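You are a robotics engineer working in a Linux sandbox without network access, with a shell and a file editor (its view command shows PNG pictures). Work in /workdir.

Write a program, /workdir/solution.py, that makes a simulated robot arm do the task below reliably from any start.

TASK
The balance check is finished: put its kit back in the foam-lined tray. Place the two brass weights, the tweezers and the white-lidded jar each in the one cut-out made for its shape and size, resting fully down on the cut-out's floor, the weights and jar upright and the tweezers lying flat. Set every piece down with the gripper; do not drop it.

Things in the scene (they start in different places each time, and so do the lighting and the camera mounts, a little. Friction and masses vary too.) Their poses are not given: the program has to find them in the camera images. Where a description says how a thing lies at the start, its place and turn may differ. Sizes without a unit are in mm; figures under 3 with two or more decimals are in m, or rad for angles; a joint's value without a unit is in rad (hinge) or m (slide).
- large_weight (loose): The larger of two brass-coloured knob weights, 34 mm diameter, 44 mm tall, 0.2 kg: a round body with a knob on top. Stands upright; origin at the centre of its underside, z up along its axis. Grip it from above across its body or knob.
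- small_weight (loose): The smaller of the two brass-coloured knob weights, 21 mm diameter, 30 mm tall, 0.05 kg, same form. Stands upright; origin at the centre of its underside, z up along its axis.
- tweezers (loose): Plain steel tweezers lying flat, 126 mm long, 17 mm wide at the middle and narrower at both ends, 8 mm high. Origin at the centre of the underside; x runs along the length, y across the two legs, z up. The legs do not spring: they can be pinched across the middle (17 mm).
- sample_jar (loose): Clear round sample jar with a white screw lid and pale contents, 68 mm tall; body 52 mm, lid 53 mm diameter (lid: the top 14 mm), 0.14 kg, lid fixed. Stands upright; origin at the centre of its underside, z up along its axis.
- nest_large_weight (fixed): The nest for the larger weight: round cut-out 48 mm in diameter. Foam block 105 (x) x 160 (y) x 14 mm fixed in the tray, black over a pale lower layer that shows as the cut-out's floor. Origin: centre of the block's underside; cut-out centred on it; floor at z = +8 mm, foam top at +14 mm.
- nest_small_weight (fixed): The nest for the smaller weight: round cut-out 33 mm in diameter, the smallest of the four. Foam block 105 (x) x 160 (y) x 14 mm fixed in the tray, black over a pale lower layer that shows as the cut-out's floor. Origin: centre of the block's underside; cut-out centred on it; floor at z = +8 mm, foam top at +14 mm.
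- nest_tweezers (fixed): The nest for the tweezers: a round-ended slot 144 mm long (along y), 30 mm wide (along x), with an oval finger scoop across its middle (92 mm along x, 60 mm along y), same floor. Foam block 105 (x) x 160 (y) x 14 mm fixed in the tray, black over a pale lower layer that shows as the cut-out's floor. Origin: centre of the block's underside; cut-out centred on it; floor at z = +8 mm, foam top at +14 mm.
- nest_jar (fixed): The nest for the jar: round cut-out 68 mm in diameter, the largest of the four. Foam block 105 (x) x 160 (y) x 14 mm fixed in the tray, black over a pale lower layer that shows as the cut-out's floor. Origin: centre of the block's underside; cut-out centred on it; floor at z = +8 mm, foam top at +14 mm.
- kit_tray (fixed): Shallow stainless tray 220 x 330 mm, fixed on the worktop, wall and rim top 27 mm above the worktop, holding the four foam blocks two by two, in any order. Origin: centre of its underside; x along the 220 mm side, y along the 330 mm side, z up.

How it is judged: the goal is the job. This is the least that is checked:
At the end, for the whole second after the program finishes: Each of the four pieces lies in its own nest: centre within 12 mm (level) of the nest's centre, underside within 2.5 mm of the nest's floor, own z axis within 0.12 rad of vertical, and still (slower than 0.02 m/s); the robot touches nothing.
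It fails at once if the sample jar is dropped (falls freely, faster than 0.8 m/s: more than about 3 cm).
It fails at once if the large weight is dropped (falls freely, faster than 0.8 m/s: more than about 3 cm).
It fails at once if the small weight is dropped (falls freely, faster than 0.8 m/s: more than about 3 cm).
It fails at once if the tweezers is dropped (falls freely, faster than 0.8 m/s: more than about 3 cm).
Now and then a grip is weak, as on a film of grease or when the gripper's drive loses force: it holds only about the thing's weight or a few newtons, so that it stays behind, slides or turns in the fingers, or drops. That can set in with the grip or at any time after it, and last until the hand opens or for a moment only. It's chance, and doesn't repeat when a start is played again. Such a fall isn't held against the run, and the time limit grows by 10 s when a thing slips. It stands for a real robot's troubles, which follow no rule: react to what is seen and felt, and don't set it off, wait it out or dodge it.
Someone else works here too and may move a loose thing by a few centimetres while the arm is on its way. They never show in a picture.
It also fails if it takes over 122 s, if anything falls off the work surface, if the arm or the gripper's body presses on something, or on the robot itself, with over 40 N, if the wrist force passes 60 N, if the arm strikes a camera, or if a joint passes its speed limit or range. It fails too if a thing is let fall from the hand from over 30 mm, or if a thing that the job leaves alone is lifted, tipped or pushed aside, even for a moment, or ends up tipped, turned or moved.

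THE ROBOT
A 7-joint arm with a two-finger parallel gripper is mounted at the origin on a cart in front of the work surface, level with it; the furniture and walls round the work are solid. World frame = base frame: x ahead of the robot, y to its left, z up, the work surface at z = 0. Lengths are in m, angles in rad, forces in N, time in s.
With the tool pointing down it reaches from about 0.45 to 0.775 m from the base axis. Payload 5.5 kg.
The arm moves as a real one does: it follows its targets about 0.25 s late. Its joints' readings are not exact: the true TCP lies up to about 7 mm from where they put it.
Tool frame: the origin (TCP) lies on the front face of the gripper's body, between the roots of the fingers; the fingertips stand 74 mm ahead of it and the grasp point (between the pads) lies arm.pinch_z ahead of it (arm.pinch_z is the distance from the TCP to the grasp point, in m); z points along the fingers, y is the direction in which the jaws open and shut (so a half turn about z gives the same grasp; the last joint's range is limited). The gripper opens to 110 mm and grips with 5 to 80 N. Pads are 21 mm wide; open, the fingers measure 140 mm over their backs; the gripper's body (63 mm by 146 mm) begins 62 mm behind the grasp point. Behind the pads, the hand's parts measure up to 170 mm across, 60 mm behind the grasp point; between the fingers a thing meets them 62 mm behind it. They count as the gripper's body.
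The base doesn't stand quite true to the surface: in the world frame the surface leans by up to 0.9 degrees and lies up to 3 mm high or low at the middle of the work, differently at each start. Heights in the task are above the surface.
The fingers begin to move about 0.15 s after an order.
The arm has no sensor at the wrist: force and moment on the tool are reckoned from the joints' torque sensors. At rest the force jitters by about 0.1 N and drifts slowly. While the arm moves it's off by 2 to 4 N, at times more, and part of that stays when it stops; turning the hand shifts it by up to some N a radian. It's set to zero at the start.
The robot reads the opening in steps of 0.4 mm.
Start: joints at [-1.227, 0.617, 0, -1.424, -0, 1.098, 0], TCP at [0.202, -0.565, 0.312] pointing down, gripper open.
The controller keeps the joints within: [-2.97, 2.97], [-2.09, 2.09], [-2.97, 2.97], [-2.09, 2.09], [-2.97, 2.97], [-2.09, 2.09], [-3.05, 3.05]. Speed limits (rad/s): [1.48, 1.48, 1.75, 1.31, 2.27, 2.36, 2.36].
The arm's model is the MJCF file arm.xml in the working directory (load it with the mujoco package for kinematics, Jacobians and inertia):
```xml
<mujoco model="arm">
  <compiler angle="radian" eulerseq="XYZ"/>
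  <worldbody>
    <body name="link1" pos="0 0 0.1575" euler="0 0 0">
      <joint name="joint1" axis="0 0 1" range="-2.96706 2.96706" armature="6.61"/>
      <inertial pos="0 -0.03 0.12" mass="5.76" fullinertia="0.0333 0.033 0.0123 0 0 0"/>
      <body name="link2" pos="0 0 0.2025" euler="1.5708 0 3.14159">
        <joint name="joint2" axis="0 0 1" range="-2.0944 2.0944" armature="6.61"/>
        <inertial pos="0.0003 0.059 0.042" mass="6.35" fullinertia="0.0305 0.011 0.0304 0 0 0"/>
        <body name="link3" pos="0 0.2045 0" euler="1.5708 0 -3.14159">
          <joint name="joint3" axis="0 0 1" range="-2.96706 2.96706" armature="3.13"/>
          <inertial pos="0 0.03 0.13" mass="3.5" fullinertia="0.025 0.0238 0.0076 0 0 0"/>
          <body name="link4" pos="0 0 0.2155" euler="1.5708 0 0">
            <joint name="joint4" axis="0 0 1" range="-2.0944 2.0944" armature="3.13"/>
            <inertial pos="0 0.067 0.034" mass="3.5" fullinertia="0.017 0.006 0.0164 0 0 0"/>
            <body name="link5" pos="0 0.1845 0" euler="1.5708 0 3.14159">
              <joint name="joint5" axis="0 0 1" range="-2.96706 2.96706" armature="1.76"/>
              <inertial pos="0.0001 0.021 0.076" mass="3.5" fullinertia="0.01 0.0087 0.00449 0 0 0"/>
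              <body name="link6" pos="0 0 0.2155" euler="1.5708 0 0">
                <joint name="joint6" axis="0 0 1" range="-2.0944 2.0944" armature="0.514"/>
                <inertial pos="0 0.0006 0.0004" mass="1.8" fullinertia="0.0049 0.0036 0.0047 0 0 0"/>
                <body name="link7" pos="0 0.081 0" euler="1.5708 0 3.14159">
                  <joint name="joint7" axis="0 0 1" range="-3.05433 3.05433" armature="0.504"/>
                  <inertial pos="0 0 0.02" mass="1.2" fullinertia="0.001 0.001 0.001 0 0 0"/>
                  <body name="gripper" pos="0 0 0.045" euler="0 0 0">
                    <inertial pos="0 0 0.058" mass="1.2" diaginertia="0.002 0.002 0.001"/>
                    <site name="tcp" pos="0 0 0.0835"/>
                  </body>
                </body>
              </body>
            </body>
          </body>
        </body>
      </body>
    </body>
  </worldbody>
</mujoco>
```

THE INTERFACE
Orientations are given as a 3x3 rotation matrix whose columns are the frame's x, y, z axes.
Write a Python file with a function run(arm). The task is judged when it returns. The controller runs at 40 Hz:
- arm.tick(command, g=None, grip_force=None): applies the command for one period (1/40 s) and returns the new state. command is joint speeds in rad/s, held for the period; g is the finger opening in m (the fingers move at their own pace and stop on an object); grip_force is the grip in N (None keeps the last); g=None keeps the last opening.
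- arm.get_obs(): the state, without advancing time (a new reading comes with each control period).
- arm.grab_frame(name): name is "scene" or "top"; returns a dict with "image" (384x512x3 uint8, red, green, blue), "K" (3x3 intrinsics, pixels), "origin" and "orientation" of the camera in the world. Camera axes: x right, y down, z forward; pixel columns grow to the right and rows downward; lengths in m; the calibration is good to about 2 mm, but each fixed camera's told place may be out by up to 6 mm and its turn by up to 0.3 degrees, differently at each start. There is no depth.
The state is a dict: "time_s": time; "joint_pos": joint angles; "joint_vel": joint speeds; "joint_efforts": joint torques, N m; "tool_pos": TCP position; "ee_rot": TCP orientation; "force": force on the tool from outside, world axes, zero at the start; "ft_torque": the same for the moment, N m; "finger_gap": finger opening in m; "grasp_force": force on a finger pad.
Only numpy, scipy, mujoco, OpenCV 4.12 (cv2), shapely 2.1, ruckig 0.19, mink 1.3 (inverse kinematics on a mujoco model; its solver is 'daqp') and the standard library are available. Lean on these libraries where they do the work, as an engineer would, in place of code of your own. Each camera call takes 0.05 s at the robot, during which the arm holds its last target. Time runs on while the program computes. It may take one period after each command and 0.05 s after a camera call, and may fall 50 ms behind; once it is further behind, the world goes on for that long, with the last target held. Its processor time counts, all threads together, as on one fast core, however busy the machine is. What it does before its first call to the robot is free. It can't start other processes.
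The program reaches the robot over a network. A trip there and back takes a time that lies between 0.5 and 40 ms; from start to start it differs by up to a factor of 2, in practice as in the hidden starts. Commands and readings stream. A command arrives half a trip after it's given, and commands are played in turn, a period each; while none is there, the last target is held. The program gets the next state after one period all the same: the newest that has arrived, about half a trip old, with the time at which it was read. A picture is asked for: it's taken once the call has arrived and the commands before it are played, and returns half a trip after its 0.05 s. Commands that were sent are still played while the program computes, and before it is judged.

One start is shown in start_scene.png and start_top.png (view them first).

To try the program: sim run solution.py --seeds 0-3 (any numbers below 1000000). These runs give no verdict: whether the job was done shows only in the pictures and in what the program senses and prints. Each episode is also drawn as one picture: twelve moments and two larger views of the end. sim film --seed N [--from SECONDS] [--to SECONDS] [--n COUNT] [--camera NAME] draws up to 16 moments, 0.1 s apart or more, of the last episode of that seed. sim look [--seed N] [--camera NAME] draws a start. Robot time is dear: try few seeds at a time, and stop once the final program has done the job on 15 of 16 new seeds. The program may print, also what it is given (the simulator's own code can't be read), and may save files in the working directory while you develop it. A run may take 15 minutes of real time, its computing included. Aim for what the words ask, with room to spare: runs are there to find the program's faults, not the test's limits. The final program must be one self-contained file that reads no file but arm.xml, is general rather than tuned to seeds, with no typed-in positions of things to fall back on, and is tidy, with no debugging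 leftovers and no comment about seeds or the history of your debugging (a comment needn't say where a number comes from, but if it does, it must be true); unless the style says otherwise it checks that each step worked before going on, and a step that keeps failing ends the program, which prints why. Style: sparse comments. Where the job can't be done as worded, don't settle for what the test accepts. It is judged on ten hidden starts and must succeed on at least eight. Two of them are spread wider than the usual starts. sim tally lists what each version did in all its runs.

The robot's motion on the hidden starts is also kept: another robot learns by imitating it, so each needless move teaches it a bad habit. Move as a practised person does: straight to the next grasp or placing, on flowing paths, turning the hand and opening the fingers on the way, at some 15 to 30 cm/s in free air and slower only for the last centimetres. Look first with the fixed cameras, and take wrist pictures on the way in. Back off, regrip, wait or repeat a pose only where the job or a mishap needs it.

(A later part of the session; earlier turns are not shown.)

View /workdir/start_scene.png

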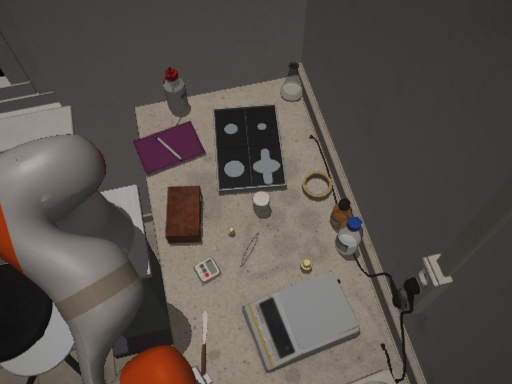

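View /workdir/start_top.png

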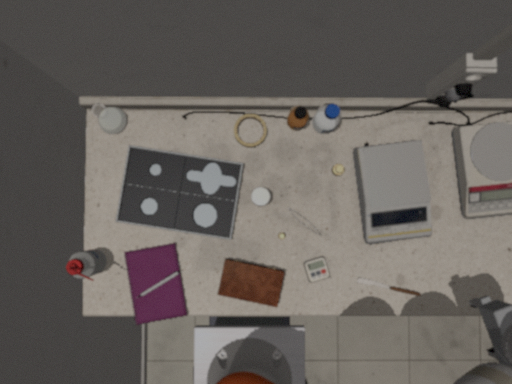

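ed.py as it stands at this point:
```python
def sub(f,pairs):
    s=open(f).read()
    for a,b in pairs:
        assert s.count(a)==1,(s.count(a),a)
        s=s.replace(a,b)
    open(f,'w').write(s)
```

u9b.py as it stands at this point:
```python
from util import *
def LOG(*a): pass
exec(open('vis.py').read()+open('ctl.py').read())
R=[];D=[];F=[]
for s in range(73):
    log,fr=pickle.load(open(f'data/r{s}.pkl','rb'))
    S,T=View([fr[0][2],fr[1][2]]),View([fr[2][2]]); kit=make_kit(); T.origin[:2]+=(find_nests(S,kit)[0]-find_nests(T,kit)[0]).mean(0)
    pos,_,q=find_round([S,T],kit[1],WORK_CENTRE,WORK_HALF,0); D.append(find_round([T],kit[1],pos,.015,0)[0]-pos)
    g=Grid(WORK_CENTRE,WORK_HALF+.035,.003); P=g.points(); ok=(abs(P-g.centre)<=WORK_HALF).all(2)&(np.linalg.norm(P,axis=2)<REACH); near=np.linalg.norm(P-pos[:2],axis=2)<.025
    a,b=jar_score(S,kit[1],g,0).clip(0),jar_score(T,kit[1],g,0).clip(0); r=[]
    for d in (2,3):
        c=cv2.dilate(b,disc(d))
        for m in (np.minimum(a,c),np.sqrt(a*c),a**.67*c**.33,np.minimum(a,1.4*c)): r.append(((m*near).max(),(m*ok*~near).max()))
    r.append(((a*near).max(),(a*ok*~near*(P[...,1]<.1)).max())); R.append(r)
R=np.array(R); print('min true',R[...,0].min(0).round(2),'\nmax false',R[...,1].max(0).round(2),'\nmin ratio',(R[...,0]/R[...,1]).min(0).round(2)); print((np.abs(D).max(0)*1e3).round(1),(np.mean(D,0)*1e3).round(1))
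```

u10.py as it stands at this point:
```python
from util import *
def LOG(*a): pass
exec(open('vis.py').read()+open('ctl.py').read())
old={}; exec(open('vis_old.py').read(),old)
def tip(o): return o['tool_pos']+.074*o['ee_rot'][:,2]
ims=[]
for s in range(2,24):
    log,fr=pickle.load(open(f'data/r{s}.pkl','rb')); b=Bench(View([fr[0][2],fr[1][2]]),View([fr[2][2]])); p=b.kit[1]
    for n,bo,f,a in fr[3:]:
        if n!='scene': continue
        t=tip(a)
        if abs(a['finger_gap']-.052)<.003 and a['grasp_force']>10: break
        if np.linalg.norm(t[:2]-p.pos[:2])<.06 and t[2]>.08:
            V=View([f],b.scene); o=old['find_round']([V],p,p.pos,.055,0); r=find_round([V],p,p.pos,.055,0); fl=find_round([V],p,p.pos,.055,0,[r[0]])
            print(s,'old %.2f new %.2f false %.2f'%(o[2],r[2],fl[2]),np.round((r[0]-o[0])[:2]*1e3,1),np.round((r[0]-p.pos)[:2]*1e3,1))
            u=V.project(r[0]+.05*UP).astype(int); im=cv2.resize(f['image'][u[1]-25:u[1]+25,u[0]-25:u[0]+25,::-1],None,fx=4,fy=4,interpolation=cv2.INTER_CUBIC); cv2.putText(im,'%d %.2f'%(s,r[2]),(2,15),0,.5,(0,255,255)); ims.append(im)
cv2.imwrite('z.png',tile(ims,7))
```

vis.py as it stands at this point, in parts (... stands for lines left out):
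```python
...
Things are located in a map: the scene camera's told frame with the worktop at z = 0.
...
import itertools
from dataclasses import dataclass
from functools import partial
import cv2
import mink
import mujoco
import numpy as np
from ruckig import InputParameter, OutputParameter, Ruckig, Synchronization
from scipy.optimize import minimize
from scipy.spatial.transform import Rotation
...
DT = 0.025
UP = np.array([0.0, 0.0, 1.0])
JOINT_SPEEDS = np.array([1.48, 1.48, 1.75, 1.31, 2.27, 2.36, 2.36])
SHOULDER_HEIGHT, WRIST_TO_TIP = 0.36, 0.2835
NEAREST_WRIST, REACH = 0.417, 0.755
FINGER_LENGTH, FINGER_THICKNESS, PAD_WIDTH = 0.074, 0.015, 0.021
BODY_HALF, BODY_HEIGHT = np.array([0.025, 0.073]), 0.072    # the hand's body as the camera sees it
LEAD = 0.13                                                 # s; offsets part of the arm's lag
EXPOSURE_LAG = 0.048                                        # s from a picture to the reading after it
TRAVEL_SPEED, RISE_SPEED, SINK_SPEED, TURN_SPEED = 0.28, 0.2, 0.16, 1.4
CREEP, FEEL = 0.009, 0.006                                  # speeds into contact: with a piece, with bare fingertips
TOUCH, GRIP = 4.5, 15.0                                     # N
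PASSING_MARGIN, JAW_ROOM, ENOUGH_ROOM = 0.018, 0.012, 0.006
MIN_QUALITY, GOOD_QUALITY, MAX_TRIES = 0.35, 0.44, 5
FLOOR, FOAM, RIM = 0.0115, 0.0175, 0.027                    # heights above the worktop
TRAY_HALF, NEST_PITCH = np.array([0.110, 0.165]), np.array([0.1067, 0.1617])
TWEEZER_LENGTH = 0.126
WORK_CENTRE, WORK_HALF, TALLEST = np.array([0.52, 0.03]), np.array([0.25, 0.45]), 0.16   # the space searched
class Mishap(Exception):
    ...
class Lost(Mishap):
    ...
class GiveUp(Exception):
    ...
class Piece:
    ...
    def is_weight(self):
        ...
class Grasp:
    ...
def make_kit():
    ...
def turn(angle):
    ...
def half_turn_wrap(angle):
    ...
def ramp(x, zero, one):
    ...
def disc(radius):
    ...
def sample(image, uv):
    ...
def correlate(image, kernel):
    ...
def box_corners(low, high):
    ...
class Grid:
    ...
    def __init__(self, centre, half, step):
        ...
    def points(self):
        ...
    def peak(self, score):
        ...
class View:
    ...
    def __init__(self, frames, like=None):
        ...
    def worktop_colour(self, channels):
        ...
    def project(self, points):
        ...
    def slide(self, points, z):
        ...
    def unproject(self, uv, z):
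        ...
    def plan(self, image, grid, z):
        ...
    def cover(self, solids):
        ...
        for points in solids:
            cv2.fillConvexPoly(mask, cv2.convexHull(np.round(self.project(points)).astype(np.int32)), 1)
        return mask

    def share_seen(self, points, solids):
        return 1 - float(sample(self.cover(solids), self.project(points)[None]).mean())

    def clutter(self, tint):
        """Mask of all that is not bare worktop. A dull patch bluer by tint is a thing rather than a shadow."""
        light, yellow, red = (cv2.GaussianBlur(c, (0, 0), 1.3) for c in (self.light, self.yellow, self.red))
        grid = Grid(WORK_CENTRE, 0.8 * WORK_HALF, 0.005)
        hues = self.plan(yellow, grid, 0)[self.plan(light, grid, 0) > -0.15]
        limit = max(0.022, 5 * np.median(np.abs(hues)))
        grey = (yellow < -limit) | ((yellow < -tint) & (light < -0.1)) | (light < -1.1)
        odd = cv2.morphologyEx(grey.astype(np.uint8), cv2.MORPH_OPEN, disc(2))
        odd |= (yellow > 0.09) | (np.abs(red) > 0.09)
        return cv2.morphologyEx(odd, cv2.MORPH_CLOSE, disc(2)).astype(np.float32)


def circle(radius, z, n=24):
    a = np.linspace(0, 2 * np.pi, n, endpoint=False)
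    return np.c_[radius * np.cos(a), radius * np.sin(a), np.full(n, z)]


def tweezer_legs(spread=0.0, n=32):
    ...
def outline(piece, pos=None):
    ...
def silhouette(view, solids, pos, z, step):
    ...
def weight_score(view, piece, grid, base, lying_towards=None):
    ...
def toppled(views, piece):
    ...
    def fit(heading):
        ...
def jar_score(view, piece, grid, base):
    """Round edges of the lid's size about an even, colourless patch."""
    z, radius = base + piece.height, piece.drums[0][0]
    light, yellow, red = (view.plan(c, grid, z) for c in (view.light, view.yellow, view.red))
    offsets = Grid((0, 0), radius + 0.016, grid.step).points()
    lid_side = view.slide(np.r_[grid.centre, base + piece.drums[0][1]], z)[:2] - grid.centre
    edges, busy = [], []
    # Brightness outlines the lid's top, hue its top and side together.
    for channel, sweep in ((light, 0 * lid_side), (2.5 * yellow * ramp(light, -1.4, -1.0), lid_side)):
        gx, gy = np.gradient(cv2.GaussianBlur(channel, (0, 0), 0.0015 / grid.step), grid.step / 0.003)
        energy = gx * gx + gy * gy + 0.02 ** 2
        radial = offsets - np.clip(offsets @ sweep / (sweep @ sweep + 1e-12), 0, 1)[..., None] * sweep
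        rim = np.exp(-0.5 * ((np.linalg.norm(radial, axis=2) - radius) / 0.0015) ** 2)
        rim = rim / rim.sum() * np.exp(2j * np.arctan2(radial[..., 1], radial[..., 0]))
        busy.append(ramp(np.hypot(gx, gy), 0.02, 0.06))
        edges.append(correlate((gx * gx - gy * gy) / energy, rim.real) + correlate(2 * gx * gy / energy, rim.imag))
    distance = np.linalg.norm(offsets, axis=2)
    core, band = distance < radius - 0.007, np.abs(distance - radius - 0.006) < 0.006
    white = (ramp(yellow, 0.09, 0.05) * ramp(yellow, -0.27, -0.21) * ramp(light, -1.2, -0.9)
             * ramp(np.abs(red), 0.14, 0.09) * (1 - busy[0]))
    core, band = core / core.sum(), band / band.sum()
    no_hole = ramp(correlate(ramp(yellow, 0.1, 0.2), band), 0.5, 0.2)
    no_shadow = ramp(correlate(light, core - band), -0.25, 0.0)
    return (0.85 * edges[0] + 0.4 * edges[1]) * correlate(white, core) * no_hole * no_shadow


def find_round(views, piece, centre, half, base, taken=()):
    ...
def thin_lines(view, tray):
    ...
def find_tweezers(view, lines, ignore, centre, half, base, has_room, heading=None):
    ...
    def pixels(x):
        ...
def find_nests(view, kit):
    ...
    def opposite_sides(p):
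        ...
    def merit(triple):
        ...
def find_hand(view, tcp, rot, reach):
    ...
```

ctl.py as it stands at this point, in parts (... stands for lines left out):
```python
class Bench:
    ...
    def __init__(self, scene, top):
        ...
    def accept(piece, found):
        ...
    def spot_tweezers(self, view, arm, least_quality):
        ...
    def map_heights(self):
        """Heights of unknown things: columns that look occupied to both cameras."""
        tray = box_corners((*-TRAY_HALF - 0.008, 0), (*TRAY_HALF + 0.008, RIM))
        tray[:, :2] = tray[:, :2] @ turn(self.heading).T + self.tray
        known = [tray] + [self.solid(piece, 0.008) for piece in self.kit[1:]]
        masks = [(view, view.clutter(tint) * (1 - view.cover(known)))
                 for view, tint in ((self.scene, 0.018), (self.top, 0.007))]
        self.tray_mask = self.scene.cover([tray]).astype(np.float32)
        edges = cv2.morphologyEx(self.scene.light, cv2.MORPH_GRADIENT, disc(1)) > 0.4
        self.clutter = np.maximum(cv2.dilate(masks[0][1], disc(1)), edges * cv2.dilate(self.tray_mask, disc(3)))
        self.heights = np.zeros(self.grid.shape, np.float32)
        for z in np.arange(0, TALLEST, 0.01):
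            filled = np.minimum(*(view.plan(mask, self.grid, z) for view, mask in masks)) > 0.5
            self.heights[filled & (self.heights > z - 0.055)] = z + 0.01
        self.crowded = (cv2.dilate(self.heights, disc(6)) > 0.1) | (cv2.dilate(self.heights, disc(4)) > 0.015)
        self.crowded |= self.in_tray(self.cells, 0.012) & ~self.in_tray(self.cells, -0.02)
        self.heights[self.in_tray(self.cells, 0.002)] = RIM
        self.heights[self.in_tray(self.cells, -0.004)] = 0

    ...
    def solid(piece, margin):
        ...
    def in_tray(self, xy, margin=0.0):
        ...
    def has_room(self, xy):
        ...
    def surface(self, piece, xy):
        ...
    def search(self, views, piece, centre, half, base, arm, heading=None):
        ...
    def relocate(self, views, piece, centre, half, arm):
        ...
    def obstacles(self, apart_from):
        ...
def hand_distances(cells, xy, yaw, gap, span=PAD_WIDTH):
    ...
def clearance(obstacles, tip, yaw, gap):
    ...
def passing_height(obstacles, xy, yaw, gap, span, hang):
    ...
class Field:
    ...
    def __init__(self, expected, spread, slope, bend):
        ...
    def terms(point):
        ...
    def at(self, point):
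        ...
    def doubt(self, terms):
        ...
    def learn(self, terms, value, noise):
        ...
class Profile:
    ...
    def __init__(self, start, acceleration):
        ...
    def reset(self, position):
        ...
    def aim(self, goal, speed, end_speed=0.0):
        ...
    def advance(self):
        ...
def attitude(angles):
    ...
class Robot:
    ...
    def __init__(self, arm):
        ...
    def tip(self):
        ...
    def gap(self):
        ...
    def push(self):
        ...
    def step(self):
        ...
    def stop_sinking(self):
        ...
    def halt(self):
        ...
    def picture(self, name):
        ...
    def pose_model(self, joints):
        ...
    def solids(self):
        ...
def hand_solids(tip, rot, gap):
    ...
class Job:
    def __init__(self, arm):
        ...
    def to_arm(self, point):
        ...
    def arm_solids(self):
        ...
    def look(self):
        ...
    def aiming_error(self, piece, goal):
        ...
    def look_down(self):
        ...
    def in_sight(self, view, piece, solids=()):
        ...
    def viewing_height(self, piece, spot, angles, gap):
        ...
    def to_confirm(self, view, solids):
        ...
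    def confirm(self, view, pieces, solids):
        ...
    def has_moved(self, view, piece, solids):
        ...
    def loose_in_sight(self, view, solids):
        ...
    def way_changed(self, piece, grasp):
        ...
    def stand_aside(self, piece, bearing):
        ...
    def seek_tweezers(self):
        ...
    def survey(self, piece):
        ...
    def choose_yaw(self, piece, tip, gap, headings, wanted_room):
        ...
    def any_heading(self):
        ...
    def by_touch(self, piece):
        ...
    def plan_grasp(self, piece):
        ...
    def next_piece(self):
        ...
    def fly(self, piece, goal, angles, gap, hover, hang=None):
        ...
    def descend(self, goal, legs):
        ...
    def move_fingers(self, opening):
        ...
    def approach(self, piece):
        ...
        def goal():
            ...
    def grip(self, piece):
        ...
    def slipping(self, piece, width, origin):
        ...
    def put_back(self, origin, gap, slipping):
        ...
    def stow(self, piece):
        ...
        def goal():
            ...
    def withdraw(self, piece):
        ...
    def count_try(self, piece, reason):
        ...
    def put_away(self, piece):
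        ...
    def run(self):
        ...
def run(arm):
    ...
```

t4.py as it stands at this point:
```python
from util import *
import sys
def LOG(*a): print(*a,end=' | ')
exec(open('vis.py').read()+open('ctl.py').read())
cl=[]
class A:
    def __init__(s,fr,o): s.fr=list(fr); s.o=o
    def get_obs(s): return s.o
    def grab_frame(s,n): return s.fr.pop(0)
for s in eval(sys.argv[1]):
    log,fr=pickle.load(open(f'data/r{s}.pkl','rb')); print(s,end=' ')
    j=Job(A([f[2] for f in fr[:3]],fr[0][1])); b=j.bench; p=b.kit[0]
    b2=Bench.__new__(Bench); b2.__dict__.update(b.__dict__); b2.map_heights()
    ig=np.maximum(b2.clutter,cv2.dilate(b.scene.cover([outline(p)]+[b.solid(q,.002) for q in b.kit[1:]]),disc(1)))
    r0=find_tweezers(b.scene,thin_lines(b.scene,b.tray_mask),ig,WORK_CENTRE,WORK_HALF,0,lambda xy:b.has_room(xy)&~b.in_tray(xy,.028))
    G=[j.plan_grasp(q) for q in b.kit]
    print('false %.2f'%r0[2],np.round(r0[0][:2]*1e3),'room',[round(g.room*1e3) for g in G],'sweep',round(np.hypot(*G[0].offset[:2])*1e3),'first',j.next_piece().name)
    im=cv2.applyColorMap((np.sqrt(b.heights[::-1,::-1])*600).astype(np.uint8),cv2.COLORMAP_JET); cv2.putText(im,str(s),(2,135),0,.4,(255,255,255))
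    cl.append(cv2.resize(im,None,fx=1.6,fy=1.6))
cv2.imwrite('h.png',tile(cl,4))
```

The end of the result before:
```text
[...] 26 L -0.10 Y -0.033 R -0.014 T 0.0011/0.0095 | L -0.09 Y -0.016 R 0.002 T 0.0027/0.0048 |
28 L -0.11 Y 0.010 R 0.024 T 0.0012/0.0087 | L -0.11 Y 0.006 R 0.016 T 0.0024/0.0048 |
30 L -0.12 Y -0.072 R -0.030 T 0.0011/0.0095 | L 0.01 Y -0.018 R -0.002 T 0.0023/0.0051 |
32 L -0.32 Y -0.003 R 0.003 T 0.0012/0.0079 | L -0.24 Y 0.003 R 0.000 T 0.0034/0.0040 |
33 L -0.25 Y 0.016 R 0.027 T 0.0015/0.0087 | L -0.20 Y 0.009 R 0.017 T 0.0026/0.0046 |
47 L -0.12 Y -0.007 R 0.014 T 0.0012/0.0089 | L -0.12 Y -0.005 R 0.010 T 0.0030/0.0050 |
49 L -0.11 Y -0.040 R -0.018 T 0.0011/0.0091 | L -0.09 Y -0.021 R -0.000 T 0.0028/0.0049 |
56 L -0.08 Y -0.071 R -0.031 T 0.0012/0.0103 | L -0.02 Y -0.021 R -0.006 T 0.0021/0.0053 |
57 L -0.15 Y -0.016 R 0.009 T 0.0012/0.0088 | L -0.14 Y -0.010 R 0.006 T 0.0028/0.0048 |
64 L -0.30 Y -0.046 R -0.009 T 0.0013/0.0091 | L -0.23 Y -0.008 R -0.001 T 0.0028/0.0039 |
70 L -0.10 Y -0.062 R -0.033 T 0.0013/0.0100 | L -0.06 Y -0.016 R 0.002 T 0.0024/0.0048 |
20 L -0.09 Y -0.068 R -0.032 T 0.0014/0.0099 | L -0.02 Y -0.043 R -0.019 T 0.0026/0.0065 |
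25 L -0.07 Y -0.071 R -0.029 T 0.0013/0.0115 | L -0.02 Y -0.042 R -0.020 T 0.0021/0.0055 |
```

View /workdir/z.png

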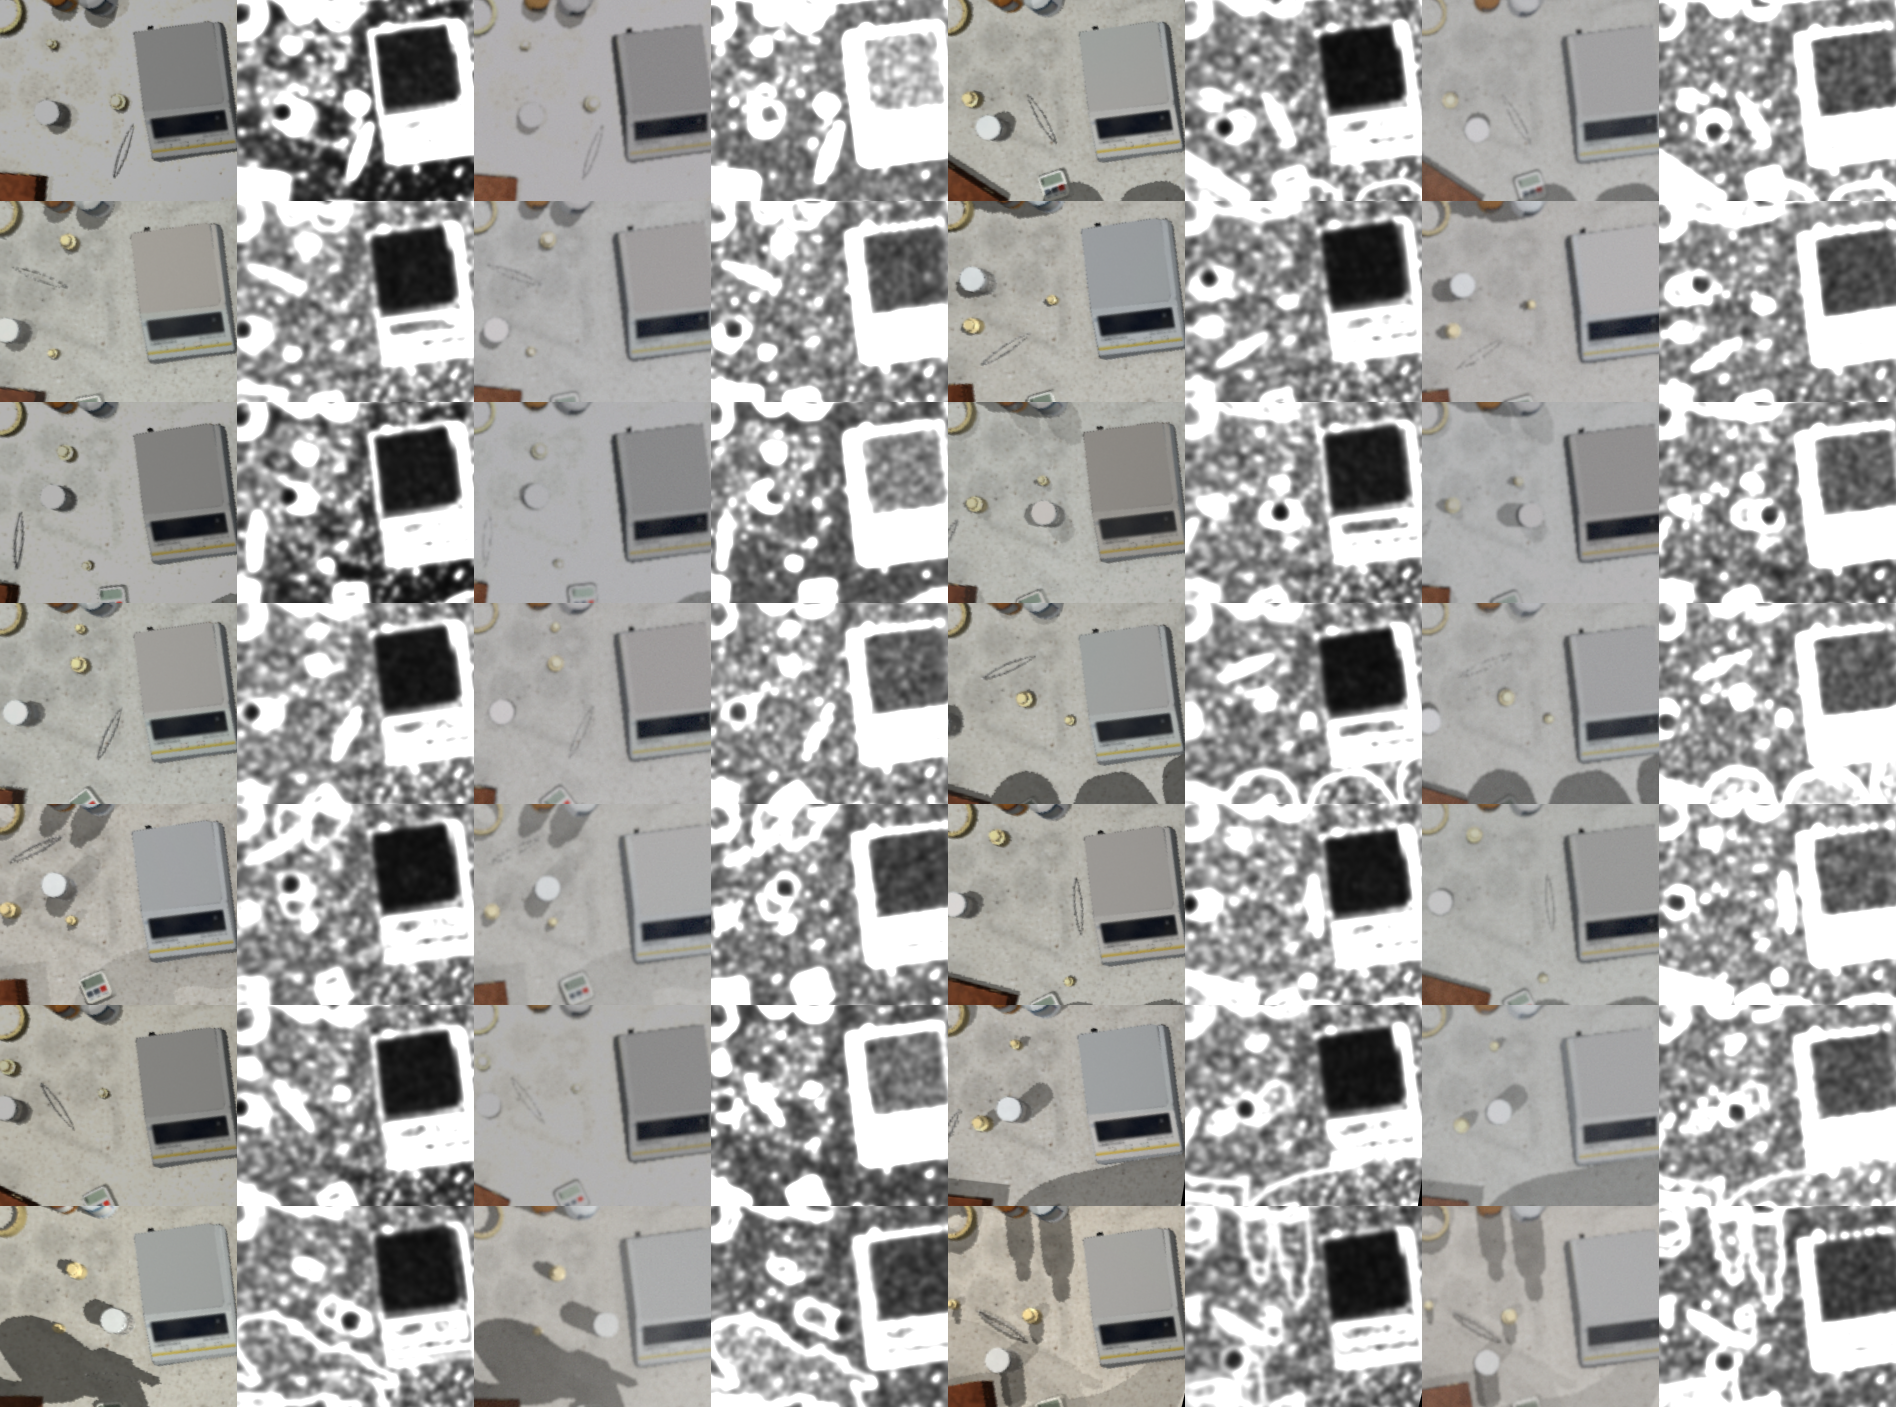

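```bash
cd /workdir; python - <<'E'
from ed import sub
s=open('vis.py').read()
a=s.index("    def clutter"); b=s.index("def circle")
s=s[:a]+'''    def clutter(self, with_shadows):
        """Mask of all that is not bare worktop: of another hue, very dark, or dull and without its speckle."""
        light, yellow, red = (cv2.GaussianBlur(c, (0, 0), 1.3) for c in (self.light, self.yellow, self.red))
        grid = Grid(WORK_CENTRE, 0.8 * WORK_HALF, 0.005)
        hues = self.plan(yellow, grid, 0)[self.plan(light, grid, 0) > -0.15]
        grey = (yellow < -max(0.022, 5 * np.median(np.abs(hues)))) | (light < -1.1)
        if with_shadows:
            grey |= (yellow < -0.014) | (light < -0.075)
        else:
            speckle = np.abs(cv2.GaussianBlur(self.light, (0, 0), 0.7) - cv2.medianBlur(self.light, 5))
            plain = np.uint8((cv2.GaussianBlur(np.minimum(speckle, 0.03), (0, 0), 2) < 0.003) & (light < -0.04))
            grey |= cv2.dilate(cv2.erode(plain, disc(3)), disc(6)) > 0
            grey |= (yellow < -0.018) & (light < -0.1)
        odd = cv2.morphologyEx(grey.astype(np.uint8), cv2.MORPH_OPEN, disc(2))
        odd |= (yellow > 0.09) | (np.abs(red) > 0.09)
        return cv2.morphologyEx(odd, cv2.MORPH_CLOSE, disc(2)).astype(np.float32)


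'''+s[b:]
open('vis.py','w').write(s)
sub('ctl.py',[("masks = [(view, view.clutter(tint) * (1 - view.cover(known)))\n                 for view, tint in ((self.scene, 0.018), (self.top, 0.007))]",
"masks = [(view, view.clutter(view is self.top) * (1 - view.cover(known))) for view in (self.scene, self.top)]")])
sub('vis.py',[(" * (1 - busy[0]))",")"),
("""    no_shadow = ramp(correlate(light, core - band), -0.25, 0.0)
    return (0.85 * edges[0] + 0.4 * edges[1]) * correlate(white, core) * no_hole * no_shadow
""","""    bluer = correlate(white * ramp(yellow, 0, -0.03), core)
    brighter = correlate(white * (1 - busy[0]), core) * ramp(correlate(light, core - band), -0.25, 0.0)
    return (0.85 * edges[0] + 0.4 * edges[1]) * np.maximum(bluer, brighter) * no_hole
""")])
E
python u9b.py; python u10.py; sed -i 's/tile(cl,4)/tile(cl,6)/; s/fx=1.6,fy=1.6/fx=1.3,fy=1.3/' t4.py; python t4.py "list(range(20,73))+[6]" | sed 's/.*q \(.*\)false.*room/\1/;' | paste - - | nl -v20 -i2
```

View /workdir/h.png

```text
min true [0.43 0.49 0.52 0.56 0.43 0.49 0.52 0.56 0.56] 
max false [0.42 0.42 0.43 0.47 0.45 0.46 0.46 0.49 0.54] 
min ratio [1.22 1.34 1.37 1.41 1.2  1.34 1.37 1.41 1.32]
[ 4.1 10.8  0. ] [ 0.1 -0.2  0. ]
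2 old 0.99 new 0.97 false 0.26 [-0.  -0.2] [ 17.1 -10.1]
3 old 0.69 new 0.70 false 0.24 [0.3 0.1] [-12.2  20.7]
3 old 0.65 new 0.64 false 0.25 [-0.2  0.4] [-25.5  22.5]
3 old 0.62 new 0.58 false 0.25 [ 0.1 -0.6] [-24.2  19.8]
4 old 0.92 new 0.92 false 0.41 [0.2 0.1] [1.7 0.9]
5 old 0.76 new 0.69 false 0.41 [-0.9 -0.4] [-2.4  0.9]
6 old 0.90 new 0.89 false 0.31 [0.4 0.1] [1.2 1.3]
7 old 0.80 new 0.78 false 0.31 [0.3 0. ] [1.1 0.6]
8 old 0.93 new 0.95 false 0.39 [-0.2  0.1] [ 7.9 12.2]
10 old 0.86 new 0.84 false 0.26 [-0.1 -0.6] [-0. -1.]
11 old 1.00 new 1.00 false 0.35 [ 0. -0.] [-0.4 -0.1]
12 old 1.00 new 0.99 false 0.40 [ 0.1 -0.2] [0.  0.6]
13 old 0.69 new 0.62 false 0.35 [0. 1.] [-17.9 -23.9]
14 old 0.90 new 0.93 false 0.30 [-0.1 -0.4] [-0.5 -0. ]
15 old 0.98 new 0.96 false 0.37 [-0.1 -0.3] [-1.3 -0.2]
16 old 0.90 new 0.88 false 0.39 [0.2 0.3] [20.7 -2.2]
17 old 0.92 new 0.91 false 0.30 [ 0.2 -0.2] [ 0.3 -0.4]
18 old 0.85 new 0.85 false 0.24 [-0.2 -0.2] [30.2 16.5]
19 old 0.88 new 0.87 false 0.27 [-0.1 -0.1] [0.1 1. ]
20 old 0.49 new 0.55 false 0.44 [-0.3 -0.3] [-23.3  15.3]
20 old 0.82 new 0.86 false 0.29 [-0.2 -0.1] [-21.4  14.6]
21 old 1.05 new 1.05 false 0.39 [-0.2 -0.1] [0.  0.6]
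22 old 0.88 new 0.86 false 0.40 [-0.1  0.2] [-0.3  2.7]
23 old 1.00 new 0.98 false 0.33 [0.1 0. ] [21.7 16.8]
    20	0.31 |  [-9, 28, 43, 75] sweep 28 first jar	0.73 |  [0, 36, 20, 24] sweep 28 first jar
    22	0.76 |  [17, 20, 6, 39] sweep 28 first tweezers	0.65 |  [29, 47, 38, 19] sweep 0 first tweezers
    24	0.75 |  [15, 52, 14, 6] sweep 14 first tweezers	0.77 |  [19, 15, 21, 17] sweep 0 first tweezers
    26	0.66 |  [30, 28, 26, 18] sweep 0 first tweezers	0.70 |  [32, 19, 29, 20] sweep 0 first tweezers
    28	0.46 |  [47, 42, 20, 23] sweep 0 first tweezers	0.45 |  [11, 47, 18, 18] sweep 0 first tweezers
    30	0.56 |  [29, 26, 25, 47] sweep 0 first tweezers	0.76 |  [51, 53, 24, 62] sweep 0 first tweezers
    32	0.78 |  [54, 32, 17, 21] sweep 0 first tweezers	0.66 |  [17, 21, 42, 22] sweep 0 first tweezers
    34	0.65 |  [36, 20, 23, 22] sweep 0 first tweezers	0.72 |  [3, 92, 45, 45] sweep 28 first jar
    36	0.77 |  [29, 22, 33, 21] sweep 0 first tweezers	0.61 |  [7, 96, 58, 21] sweep 0 first tweezers
    38	0.52 |  [8, 27, 34, 23] sweep 14 first tweezers	0.46 |  [25, 19, 18, 22] sweep 0 first tweezers
    40	0.67 |  [7, 34, 24, 39] sweep 14 first tweezers	0.64 |  [12, 43, 19, 20] sweep 0 first tweezers
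    42	0.74 |  [10, 22, 24, 14] sweep 14 first tweezers	0.56 |  [45, 46, 20, 38] sweep 0 first tweezers
    44	0.69 |  [9, 53, 18, 49] sweep 0 first tweezers	0.82 |  [66, 52, 2, 25] sweep 0 first tweezers
    46	0.72 |  [20, 54, 24, 44] sweep 0 first tweezers	0.67 |  [20, 78, 23, -7] sweep 0 first tweezers
    48	0.68 |  [15, 47, 19, 66] sweep 0 first tweezers	0.68 |  [30, 52, 30, 21] sweep 0 first tweezers
    50	0.74 |  [7, 22, 39, -12] sweep 0 first tweezers	0.56 |  [41, 44, 18, 20] sweep 0 first tweezers
    52	0.47 |  [-3, 21, 19, 23] sweep 14 first jar	0.63 |  [75, 26, 19, 16] sweep 0 first tweezers
    54	0.74 |  [23, 21, 19, 20] sweep 0 first tweezers	0.53 |  [83, 20, 42, 15] sweep 0 first tweezers
    56	0.69 |  [-1, 23, 60, 21] sweep 28 first jar	0.72 |  [2, 66, 9, 18] sweep 28 first jar
    58	0.64 |  [29, 22, 47, 46] sweep 0 first tweezers	0.69 |  [13, 44, 78, 24] sweep 0 first tweezers
    60	0.44 |  [13, 54, 40, 41] sweep 14 first jar	0.39 |  [7, 16, 9, 19] sweep 0 first jar
    62	0.50 |  [6, 18, 19, 29] sweep 28 first jar	0.66 |  [0, 48, 67, 27] sweep 28 first jar
    64	0.66 |  [27, 26, 20, 53] sweep 0 first tweezers	0.53 |  [14, 28, 20, 41] sweep 14 first tweezers
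    66	0.50 |  [60, 91, 23, 2] sweep 0 first tweezers	0.73 |  [7, 55, 44, -6] sweep 28 first tweezers
    68	0.62 |  [32, 19, 26, 21] sweep 0 first tweezers	0.35 |  [3, 18, 23, 74] sweep 28 first jar
    70	0.70 |  [43, 50, 43, 20] sweep 0 first tweezers	0.51 |  [45, 58, 33, 24] sweep 0 first tweezers
    72	0.54 |  [25, 20, 48, 58] sweep 0 first tweezers	0.75 |  [6, 62, 50, 19] sweep 0 first tweezers
```

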